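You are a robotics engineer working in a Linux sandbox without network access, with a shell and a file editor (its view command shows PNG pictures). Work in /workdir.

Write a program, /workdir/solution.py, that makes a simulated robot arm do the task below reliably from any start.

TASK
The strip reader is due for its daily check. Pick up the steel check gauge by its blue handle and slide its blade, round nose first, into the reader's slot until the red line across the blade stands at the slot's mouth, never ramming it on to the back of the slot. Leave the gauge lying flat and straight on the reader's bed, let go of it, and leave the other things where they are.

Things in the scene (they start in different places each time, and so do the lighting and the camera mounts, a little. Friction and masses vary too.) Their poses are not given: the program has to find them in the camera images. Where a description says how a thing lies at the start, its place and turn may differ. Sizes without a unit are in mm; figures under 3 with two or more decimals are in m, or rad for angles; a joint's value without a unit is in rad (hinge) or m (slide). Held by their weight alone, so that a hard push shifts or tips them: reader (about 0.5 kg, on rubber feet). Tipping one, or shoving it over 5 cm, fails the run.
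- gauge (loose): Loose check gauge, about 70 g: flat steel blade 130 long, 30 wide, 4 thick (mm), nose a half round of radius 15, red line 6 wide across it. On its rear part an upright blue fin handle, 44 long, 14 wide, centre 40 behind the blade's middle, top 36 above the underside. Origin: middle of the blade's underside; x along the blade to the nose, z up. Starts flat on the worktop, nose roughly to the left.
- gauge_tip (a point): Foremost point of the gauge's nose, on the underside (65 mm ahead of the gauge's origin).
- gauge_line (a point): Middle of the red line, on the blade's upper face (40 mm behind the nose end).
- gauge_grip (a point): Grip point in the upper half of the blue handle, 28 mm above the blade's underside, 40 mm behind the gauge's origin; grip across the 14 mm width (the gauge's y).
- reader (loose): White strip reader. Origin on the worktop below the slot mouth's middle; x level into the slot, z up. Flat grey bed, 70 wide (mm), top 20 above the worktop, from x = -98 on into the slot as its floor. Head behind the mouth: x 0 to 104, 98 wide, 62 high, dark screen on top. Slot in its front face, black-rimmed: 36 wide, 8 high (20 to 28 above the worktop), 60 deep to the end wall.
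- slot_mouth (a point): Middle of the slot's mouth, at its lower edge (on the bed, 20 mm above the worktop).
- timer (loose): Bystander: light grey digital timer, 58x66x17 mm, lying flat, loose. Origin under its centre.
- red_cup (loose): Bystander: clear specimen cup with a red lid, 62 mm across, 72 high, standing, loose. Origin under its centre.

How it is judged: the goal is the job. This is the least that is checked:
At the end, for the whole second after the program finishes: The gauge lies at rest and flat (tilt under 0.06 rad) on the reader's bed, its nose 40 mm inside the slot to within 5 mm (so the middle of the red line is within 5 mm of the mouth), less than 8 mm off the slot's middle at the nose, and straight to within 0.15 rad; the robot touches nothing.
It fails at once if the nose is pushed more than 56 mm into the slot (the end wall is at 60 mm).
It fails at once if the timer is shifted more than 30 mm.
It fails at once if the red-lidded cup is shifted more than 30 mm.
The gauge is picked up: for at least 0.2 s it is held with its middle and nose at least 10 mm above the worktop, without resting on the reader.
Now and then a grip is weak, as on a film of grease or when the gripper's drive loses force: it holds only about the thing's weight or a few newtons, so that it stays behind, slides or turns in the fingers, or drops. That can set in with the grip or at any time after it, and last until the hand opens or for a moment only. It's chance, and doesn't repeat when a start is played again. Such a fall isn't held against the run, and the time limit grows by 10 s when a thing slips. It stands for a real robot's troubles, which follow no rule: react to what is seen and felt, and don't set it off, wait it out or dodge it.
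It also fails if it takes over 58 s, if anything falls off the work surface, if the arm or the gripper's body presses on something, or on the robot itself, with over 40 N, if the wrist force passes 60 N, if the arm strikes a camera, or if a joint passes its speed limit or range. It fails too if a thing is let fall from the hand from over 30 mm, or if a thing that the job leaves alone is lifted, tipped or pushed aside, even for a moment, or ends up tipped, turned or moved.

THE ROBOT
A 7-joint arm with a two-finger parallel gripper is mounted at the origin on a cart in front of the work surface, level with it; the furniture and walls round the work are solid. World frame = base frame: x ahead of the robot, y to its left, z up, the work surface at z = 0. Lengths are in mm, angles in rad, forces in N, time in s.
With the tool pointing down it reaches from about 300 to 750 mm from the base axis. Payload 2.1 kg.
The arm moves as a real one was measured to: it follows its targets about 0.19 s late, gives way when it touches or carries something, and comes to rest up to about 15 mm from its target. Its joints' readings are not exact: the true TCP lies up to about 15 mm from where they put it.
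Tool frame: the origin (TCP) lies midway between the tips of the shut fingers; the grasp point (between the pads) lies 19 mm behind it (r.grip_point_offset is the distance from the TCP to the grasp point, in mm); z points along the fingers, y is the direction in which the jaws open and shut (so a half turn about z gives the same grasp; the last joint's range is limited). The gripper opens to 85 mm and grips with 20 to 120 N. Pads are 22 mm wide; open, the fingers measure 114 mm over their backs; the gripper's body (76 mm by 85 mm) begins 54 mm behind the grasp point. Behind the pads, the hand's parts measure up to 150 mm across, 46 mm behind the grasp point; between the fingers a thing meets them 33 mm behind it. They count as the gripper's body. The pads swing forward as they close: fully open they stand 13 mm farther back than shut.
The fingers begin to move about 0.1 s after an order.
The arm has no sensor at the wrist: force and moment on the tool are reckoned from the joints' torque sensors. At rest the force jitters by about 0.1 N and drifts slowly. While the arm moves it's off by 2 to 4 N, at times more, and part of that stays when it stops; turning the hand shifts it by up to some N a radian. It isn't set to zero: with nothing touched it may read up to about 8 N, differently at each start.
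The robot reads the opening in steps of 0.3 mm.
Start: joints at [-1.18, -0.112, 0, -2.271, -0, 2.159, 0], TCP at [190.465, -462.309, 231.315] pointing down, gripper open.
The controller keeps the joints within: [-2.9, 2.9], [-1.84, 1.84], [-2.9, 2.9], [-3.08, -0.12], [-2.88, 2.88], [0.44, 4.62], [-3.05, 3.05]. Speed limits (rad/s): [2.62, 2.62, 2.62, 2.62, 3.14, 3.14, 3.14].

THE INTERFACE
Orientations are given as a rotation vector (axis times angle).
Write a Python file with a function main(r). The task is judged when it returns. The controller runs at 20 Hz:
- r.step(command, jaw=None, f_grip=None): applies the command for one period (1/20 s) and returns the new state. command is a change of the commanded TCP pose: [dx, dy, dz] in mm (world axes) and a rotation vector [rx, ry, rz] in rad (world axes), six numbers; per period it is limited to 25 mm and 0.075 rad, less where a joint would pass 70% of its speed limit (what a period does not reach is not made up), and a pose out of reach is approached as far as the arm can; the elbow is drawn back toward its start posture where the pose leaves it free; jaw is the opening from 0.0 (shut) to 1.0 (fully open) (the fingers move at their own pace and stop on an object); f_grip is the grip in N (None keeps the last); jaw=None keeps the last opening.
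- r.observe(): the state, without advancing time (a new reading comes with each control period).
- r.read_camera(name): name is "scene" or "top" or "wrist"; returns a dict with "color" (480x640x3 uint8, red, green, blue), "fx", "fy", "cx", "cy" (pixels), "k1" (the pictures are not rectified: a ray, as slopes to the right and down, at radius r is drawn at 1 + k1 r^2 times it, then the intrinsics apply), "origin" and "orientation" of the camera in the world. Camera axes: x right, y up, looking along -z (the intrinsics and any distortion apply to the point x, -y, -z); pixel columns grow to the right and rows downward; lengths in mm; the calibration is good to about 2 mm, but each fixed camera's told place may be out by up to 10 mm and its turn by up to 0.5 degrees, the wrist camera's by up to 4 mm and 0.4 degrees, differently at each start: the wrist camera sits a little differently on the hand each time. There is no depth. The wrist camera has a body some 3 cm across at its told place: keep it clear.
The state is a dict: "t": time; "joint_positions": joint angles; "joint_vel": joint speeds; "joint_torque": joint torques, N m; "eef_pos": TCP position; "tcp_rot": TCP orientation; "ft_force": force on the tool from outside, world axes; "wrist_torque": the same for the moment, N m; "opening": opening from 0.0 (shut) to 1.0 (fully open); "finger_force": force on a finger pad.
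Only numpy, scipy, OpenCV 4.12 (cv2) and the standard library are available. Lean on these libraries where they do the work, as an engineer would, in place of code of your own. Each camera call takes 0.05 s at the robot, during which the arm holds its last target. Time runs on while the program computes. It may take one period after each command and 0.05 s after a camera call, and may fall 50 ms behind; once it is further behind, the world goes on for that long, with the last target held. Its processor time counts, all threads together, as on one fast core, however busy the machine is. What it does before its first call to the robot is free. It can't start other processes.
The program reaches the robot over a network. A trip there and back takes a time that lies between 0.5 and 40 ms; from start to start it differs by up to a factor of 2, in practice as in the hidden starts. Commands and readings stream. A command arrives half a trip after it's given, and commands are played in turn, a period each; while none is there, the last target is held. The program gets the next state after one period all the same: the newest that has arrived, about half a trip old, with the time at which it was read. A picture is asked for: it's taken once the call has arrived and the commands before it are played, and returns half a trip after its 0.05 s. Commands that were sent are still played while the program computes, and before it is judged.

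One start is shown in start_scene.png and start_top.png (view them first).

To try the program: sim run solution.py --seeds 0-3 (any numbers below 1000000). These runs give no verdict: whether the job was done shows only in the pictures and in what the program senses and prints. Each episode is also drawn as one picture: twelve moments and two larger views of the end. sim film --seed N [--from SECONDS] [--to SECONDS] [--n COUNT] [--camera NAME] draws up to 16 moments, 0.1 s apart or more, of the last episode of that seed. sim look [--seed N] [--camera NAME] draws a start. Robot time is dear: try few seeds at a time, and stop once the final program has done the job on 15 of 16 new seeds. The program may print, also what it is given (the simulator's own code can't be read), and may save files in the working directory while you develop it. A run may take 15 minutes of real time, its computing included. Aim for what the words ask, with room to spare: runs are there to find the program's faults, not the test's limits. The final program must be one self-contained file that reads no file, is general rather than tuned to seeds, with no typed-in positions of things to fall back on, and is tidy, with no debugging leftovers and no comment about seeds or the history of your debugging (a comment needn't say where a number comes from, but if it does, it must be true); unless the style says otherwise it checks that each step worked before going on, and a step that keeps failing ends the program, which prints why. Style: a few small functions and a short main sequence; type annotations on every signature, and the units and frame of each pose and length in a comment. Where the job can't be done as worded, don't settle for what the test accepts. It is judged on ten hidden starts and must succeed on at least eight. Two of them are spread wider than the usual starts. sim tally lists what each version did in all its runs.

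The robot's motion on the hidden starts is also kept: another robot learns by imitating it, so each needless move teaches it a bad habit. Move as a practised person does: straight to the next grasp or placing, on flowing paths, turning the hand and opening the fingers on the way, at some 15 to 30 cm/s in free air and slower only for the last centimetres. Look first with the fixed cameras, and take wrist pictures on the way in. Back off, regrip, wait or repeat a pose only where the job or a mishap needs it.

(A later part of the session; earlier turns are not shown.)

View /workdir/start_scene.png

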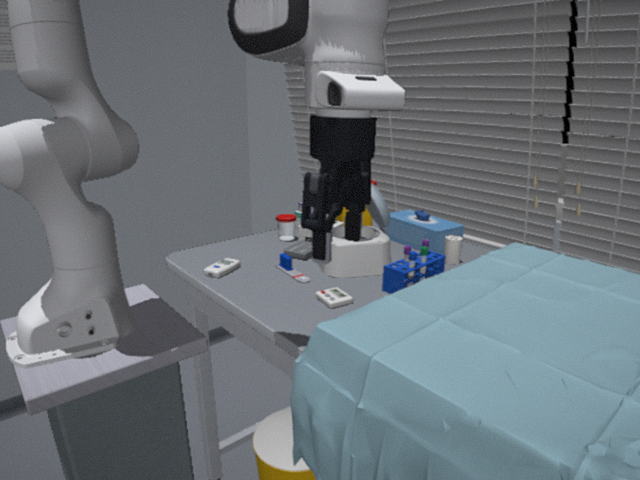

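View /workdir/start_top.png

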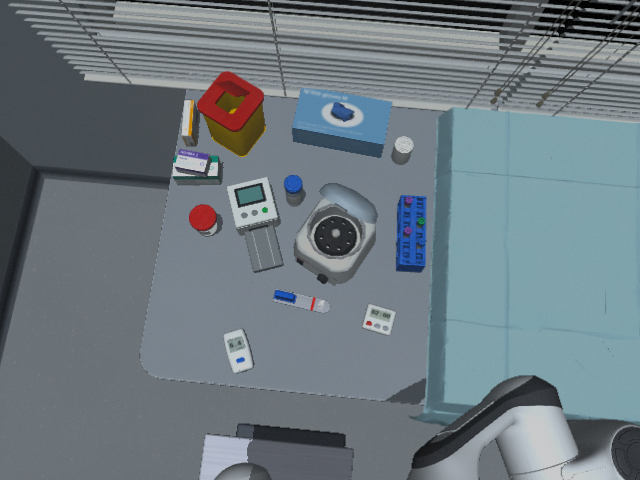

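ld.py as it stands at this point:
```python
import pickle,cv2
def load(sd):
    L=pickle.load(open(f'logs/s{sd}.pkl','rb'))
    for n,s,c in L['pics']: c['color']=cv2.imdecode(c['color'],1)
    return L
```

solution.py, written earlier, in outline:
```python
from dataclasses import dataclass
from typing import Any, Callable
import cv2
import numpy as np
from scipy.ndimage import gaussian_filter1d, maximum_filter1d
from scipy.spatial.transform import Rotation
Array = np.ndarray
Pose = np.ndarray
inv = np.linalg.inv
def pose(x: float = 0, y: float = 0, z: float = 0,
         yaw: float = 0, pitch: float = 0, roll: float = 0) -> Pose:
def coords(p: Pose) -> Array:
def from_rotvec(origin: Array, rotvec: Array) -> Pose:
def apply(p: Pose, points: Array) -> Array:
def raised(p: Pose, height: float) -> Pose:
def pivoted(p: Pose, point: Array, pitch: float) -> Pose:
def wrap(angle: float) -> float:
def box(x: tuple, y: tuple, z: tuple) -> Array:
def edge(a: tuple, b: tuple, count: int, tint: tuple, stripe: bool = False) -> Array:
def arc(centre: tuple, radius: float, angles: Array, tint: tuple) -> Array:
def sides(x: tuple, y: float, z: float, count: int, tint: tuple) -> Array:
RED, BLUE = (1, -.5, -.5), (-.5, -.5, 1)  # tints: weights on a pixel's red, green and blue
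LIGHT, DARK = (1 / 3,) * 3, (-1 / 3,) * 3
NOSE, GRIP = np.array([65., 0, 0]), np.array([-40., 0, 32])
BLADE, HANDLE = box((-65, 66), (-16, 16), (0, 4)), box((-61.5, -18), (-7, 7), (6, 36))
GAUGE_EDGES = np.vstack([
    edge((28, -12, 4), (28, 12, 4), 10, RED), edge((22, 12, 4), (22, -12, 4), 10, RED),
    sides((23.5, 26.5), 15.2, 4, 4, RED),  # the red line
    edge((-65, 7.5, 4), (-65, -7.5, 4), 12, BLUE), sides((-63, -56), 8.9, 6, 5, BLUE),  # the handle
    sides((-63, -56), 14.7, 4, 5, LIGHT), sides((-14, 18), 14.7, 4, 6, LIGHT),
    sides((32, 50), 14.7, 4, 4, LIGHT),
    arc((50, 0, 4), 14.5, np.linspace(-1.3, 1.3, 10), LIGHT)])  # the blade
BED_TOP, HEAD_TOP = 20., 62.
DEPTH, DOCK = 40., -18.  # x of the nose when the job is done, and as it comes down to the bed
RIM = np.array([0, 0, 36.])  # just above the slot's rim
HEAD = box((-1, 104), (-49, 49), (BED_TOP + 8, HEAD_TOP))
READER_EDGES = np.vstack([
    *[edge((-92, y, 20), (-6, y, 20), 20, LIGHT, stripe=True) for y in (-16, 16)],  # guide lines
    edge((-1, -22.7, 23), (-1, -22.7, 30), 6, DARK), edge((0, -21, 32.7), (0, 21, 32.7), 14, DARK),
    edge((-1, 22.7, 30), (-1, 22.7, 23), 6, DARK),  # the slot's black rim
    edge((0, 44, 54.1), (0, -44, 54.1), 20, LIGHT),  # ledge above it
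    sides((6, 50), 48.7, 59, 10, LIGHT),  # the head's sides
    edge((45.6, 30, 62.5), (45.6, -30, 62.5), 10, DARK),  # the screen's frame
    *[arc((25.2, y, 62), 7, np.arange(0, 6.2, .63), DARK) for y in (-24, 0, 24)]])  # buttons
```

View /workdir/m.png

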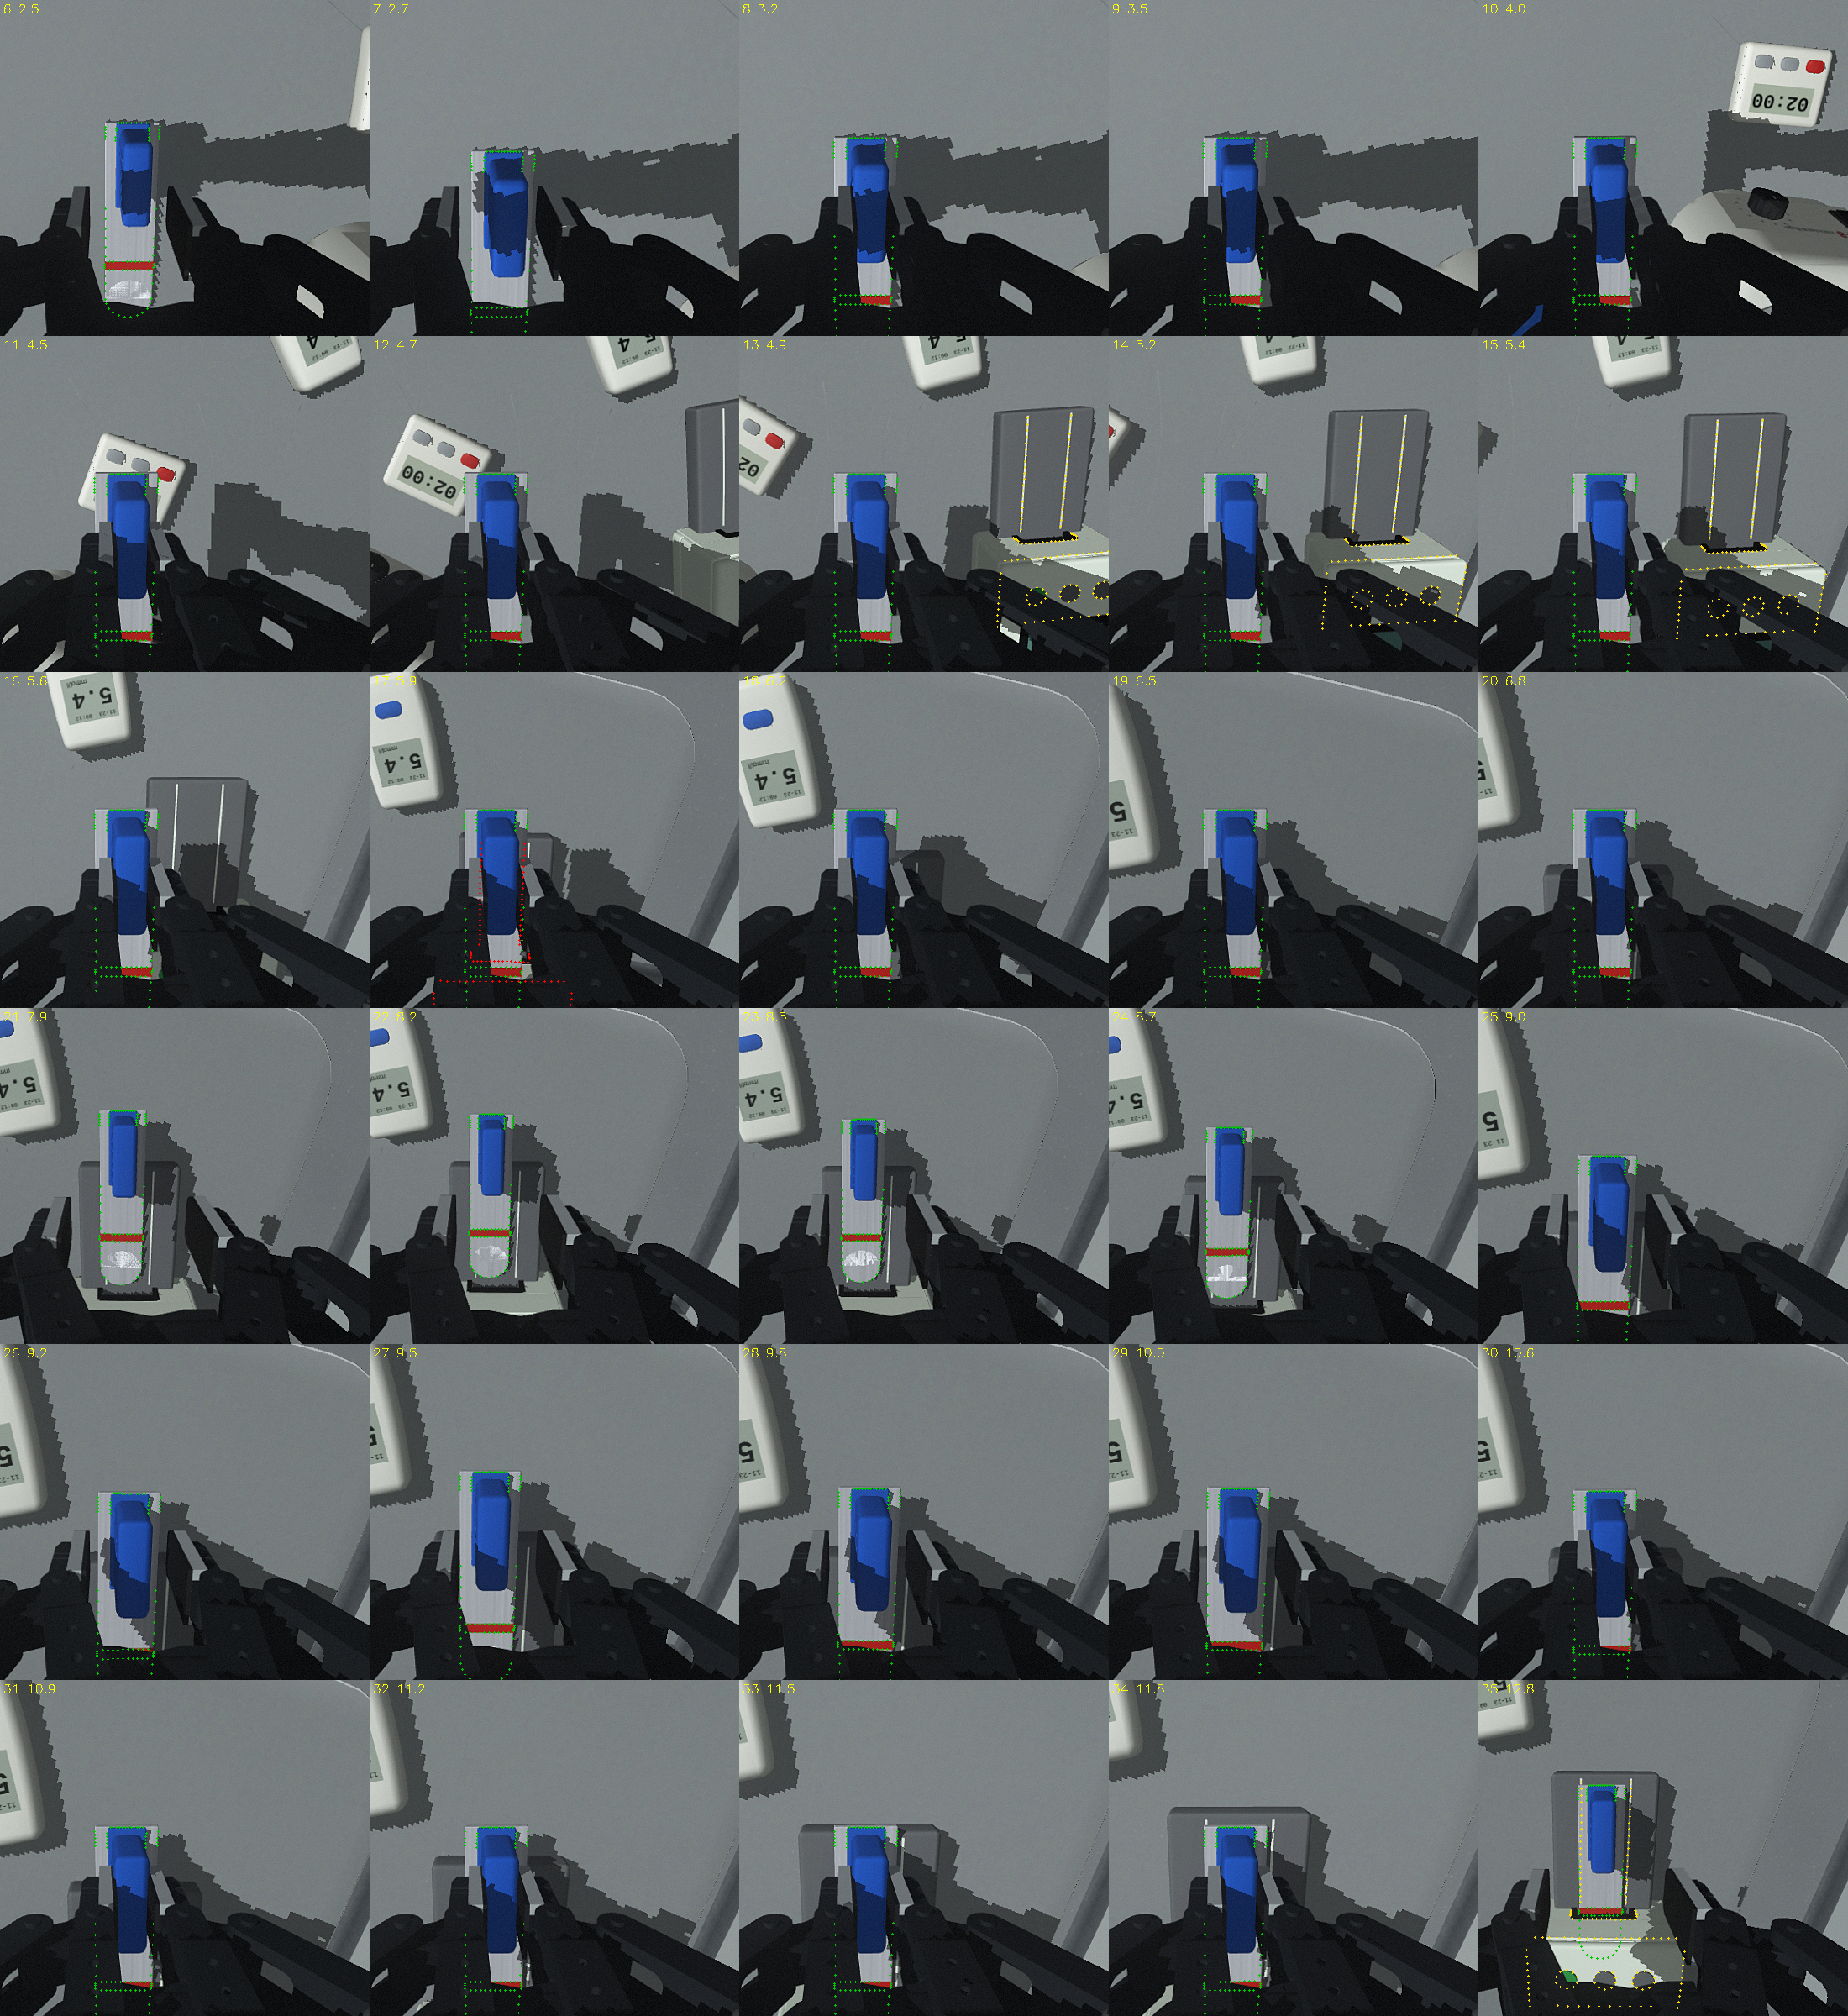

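```bash
cd /workdir; cat > a.py <<'E'
from ld import load
from solution import *
from scipy.optimize import least_squares
np.set_printoptions(precision=2,suppress=True,linewidth=200)
D=[]
for sd in(20,70):
    L=load(sd);S=L['steps'];T=np.array([e['s']['t'] for e in S]);C=np.cumsum([np.r_[e['c'][:3],e['c'][5]*200] for e in S],0)
    M=np.array([coords(from_rotvec(e['s']['eef_pos'],e['s']['tcp_rot'])@FLIP)[:4]*[1,1,1,200] for e in S]);M-=M[0];sk=np.r_[0,np.diff(T)>.08]
    D.append((C,M,sk))
    BED=np.vstack([sides((-94,-60),34.8,18.5,12,DARK),edge((-97,31,18.5),(-97,-31,18.5),20,DARK)])
    mount=Picture(L['pics'][0][2]).view@from_rotvec(L['pics'][0][1]['eef_pos'],L['pics'][0][1]['tcp_rot']);Rd=None
    for f in L['fits']:
        p=Picture(L['pics'][f['pic']][2]);p.mask_hand()
        if f['kind']=='r' and f['out'] is not None: Rd=Rd if Rd is not None else f['out'];print(sd,f['pic'],'R',coords(inv(Rd)@f['out'])*[1,1,1,100,100,100])
        elif Rd is not None and f['out'] is not None and f['kind']=='g':
            B=[apply(f['out'],BLADE),apply(f['out'],HANDLE)];q=L['pics'][f['pic']][1]['joint_positions']
            o=[fit(p,E,Rd,np.array([3,3,1,.003,.002,.002]),B,14) for E in(READER_EDGES,np.vstack([READER_EDGES,BED]))]
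            print(sd,f['pic'],coords(inv(Rd@pose(z=20))@f['out']@pose(65))[:3].round(),q[[0,2]],*[None if x is None else coords(inv(Rd)@x)[:3] for x in o])
def sim(p,C,sk,kind):
    x=np.zeros(4);v=np.zeros(4);l=np.zeros((3,4));Y=[];u=np.zeros(4)
    for i in range(len(C)):
        for u in([u] if sk[i] else [])+[C[i]]:
            if kind==0:
                l[0]+=p[0]*(u-l[0]);l[1]+=p[0]*(l[0]-l[1]);l[2]+=p[0]*(l[1]-l[2]);x=l[2].copy()
            else:
                v=v+p[0]*(l[0]-x)-p[1]*v;x=x+v;l[0]+=p[2]*(u-l[0])
        Y.append(x.copy())
    return np.array(Y)
from scipy.signal import lfilter
for kind,p0 in((0,[.4]),(1,[.2,.6,.8])):
  for ax in([0],[1],[2],[3],[0,1,2]):
    def f(p):
        o=[]
        for C,M,sk in D:
            e=(sim(p,C,sk,kind)-M)[:,ax];o.append((e-lfilter([.1],[1,-.9],e,axis=0)).ravel())
        return np.concatenate(o)
    r=least_squares(f,p0);print(kind,ax,r.x,r.fun.std().round(2))
E
python3 a.py
```

```text
20 13 R [-0.  0.  0.  0.  0. -0.]
20 14 [  53. -116.   82.] [-0.16  0.37] [0.12 0.26 0.65] [-0.44 -0.28  1.51]
20 14 R [-0.01  0.12  0.92  0.03 -0.12 -0.02]
20 15 [  52. -103.   75.] [-0.12  0.38] [0.22 0.82 0.58] [-0.41  0.25  1.6 ]
20 15 R [-0.03  0.54  1.15  0.   -0.17 -0.03]
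20 16 [ 36. -55.  71.] [-0.04  0.41] [-0.    2.12  0.42] [-0.89  2.04  0.66]
20 17 [-9. -9. 79.] [0.06 0.43] None [-2.72  3.68  1.15]
20 18 [-16. -19.  55.] [0.06 0.41] None [-4.04  4.26 -0.07]
20 19 [-25.  -4.   3.] [0.09 0.39] None None
20 20 [-6.  1.  8.] [0.13 0.34] None [-5.43  4.06  0.58]
20 21 [-5. -1.  2.] [0.24 0.25] [2.32 4.26 0.54] [1.29 4.13 1.78]
20 22 [-5. -1.  2.] [0.26 0.23] [2.89 4.42 0.35] [2.3  4.33 1.08]
20 23 [-5. -1.  2.] [0.27 0.21] [2.78 4.49 0.29] [2.44 4.43 0.72]
20 24 [-5. -1.  2.] [0.28 0.2 ] [0.   4.66 0.08] [-3.21  4.62  0.26]
20 25 [-6. -1.  2.] [0.29 0.18] None None
20 26 [-6. -1.  3.] [0.3  0.17] None None
20 27 [-6. -1.  2.] [0.32 0.16] None [-4.45  5.04 -0.27]
20 28 [-6. -0.  2.] [0.33 0.14] None None
20 29 [-6. -0.  1.] [0.34 0.14] None None
20 30 [-5. -2.  1.] [0.35 0.12] None None
20 31 [-3. -0.  1.] [0.37 0.11] None None
20 32 [12.  1.  2.] [0.38 0.09] None [-4.81  4.72  1.11]
20 33 [29.  1.  3.] [0.38 0.08] None [-3.87  4.65  1.24]
20 34 [38.  2.  2.] [0.39 0.07] None [-3.01  4.59  1.27]
20 35 [40.  3.  1.] [0.4  0.06] [1.29 4.27 0.75] [-1.05  3.93  3.36]
20 35 R [ 0.96  4.26  1.34 -0.39 -0.25  0.34]
70 16 R [ 0. -0.  0. -0.  0. -0.]
70 17 [  60. -104.   62.] [0.   0.22] [-0.   -0.   -0.24] [-0.04 -0.09 -0.19]
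70 17 R [ 0.02  0.02 -0.28 -0.02 -0.06 -0.03]
70 18 [ 63. -93.  67.] [0.04 0.22] [ 0.05  0.4  -0.17] [ 0.06  0.36 -0.2 ]
70 18 R [ 0.13  0.45 -0.29 -0.04 -0.11 -0.04]
70 19 [ 40. -49.  72.] [0.1  0.25] [-0.    1.39 -0.2 ] [-0.63  1.44 -0.55]
70 20 [ -9. -12.  78.] [0.15 0.26] None [-3.14  2.42 -0.04]
70 21 [-18. -12.  51.] [0.16 0.25] None None
70 22 [-23.   1.   2.] [0.19 0.23] None None
70 23 [-6. -3.  9.] [0.21 0.21] None None
70 24 [-8.  1. -1.] [0.23 0.19] None None
70 25 [ 4. -0.  2.] [0.25 0.17] None [-5.02  3.21 -0.42]
70 26 [22.  1.  0.] [0.26 0.16] None [-3.86  3.34 -0.46]
70 27 [35.  1. -0.] [0.28 0.14] None [-2.83  3.34 -0.4 ]
70 28 [40.  0. -1.] [0.32 0.11] [ 0.74  3.09 -0.21] [-0.91  2.87  1.67]
70 28 R [ 1.    3.13 -0.46 -0.25 -0.17  0.16]
0 [0] [0.42] 3.54
0 [1] [0.42] 3.5
0 [2] [0.37] 4.37
0 [3] [0.41] 1.27
0 [0, 1, 2] [0.4] 3.98
1 [0] [0.24 0.39 0.28] 3.28
1 [1] [0.19 0.31 0.29] 2.39
1 [2] [0.15 0.29 0.26] 2.26
1 [3] [0.21 0.34 0.28] 0.89
1 [0, 1, 2] [0.16 0.35 0.31] 2.94
```

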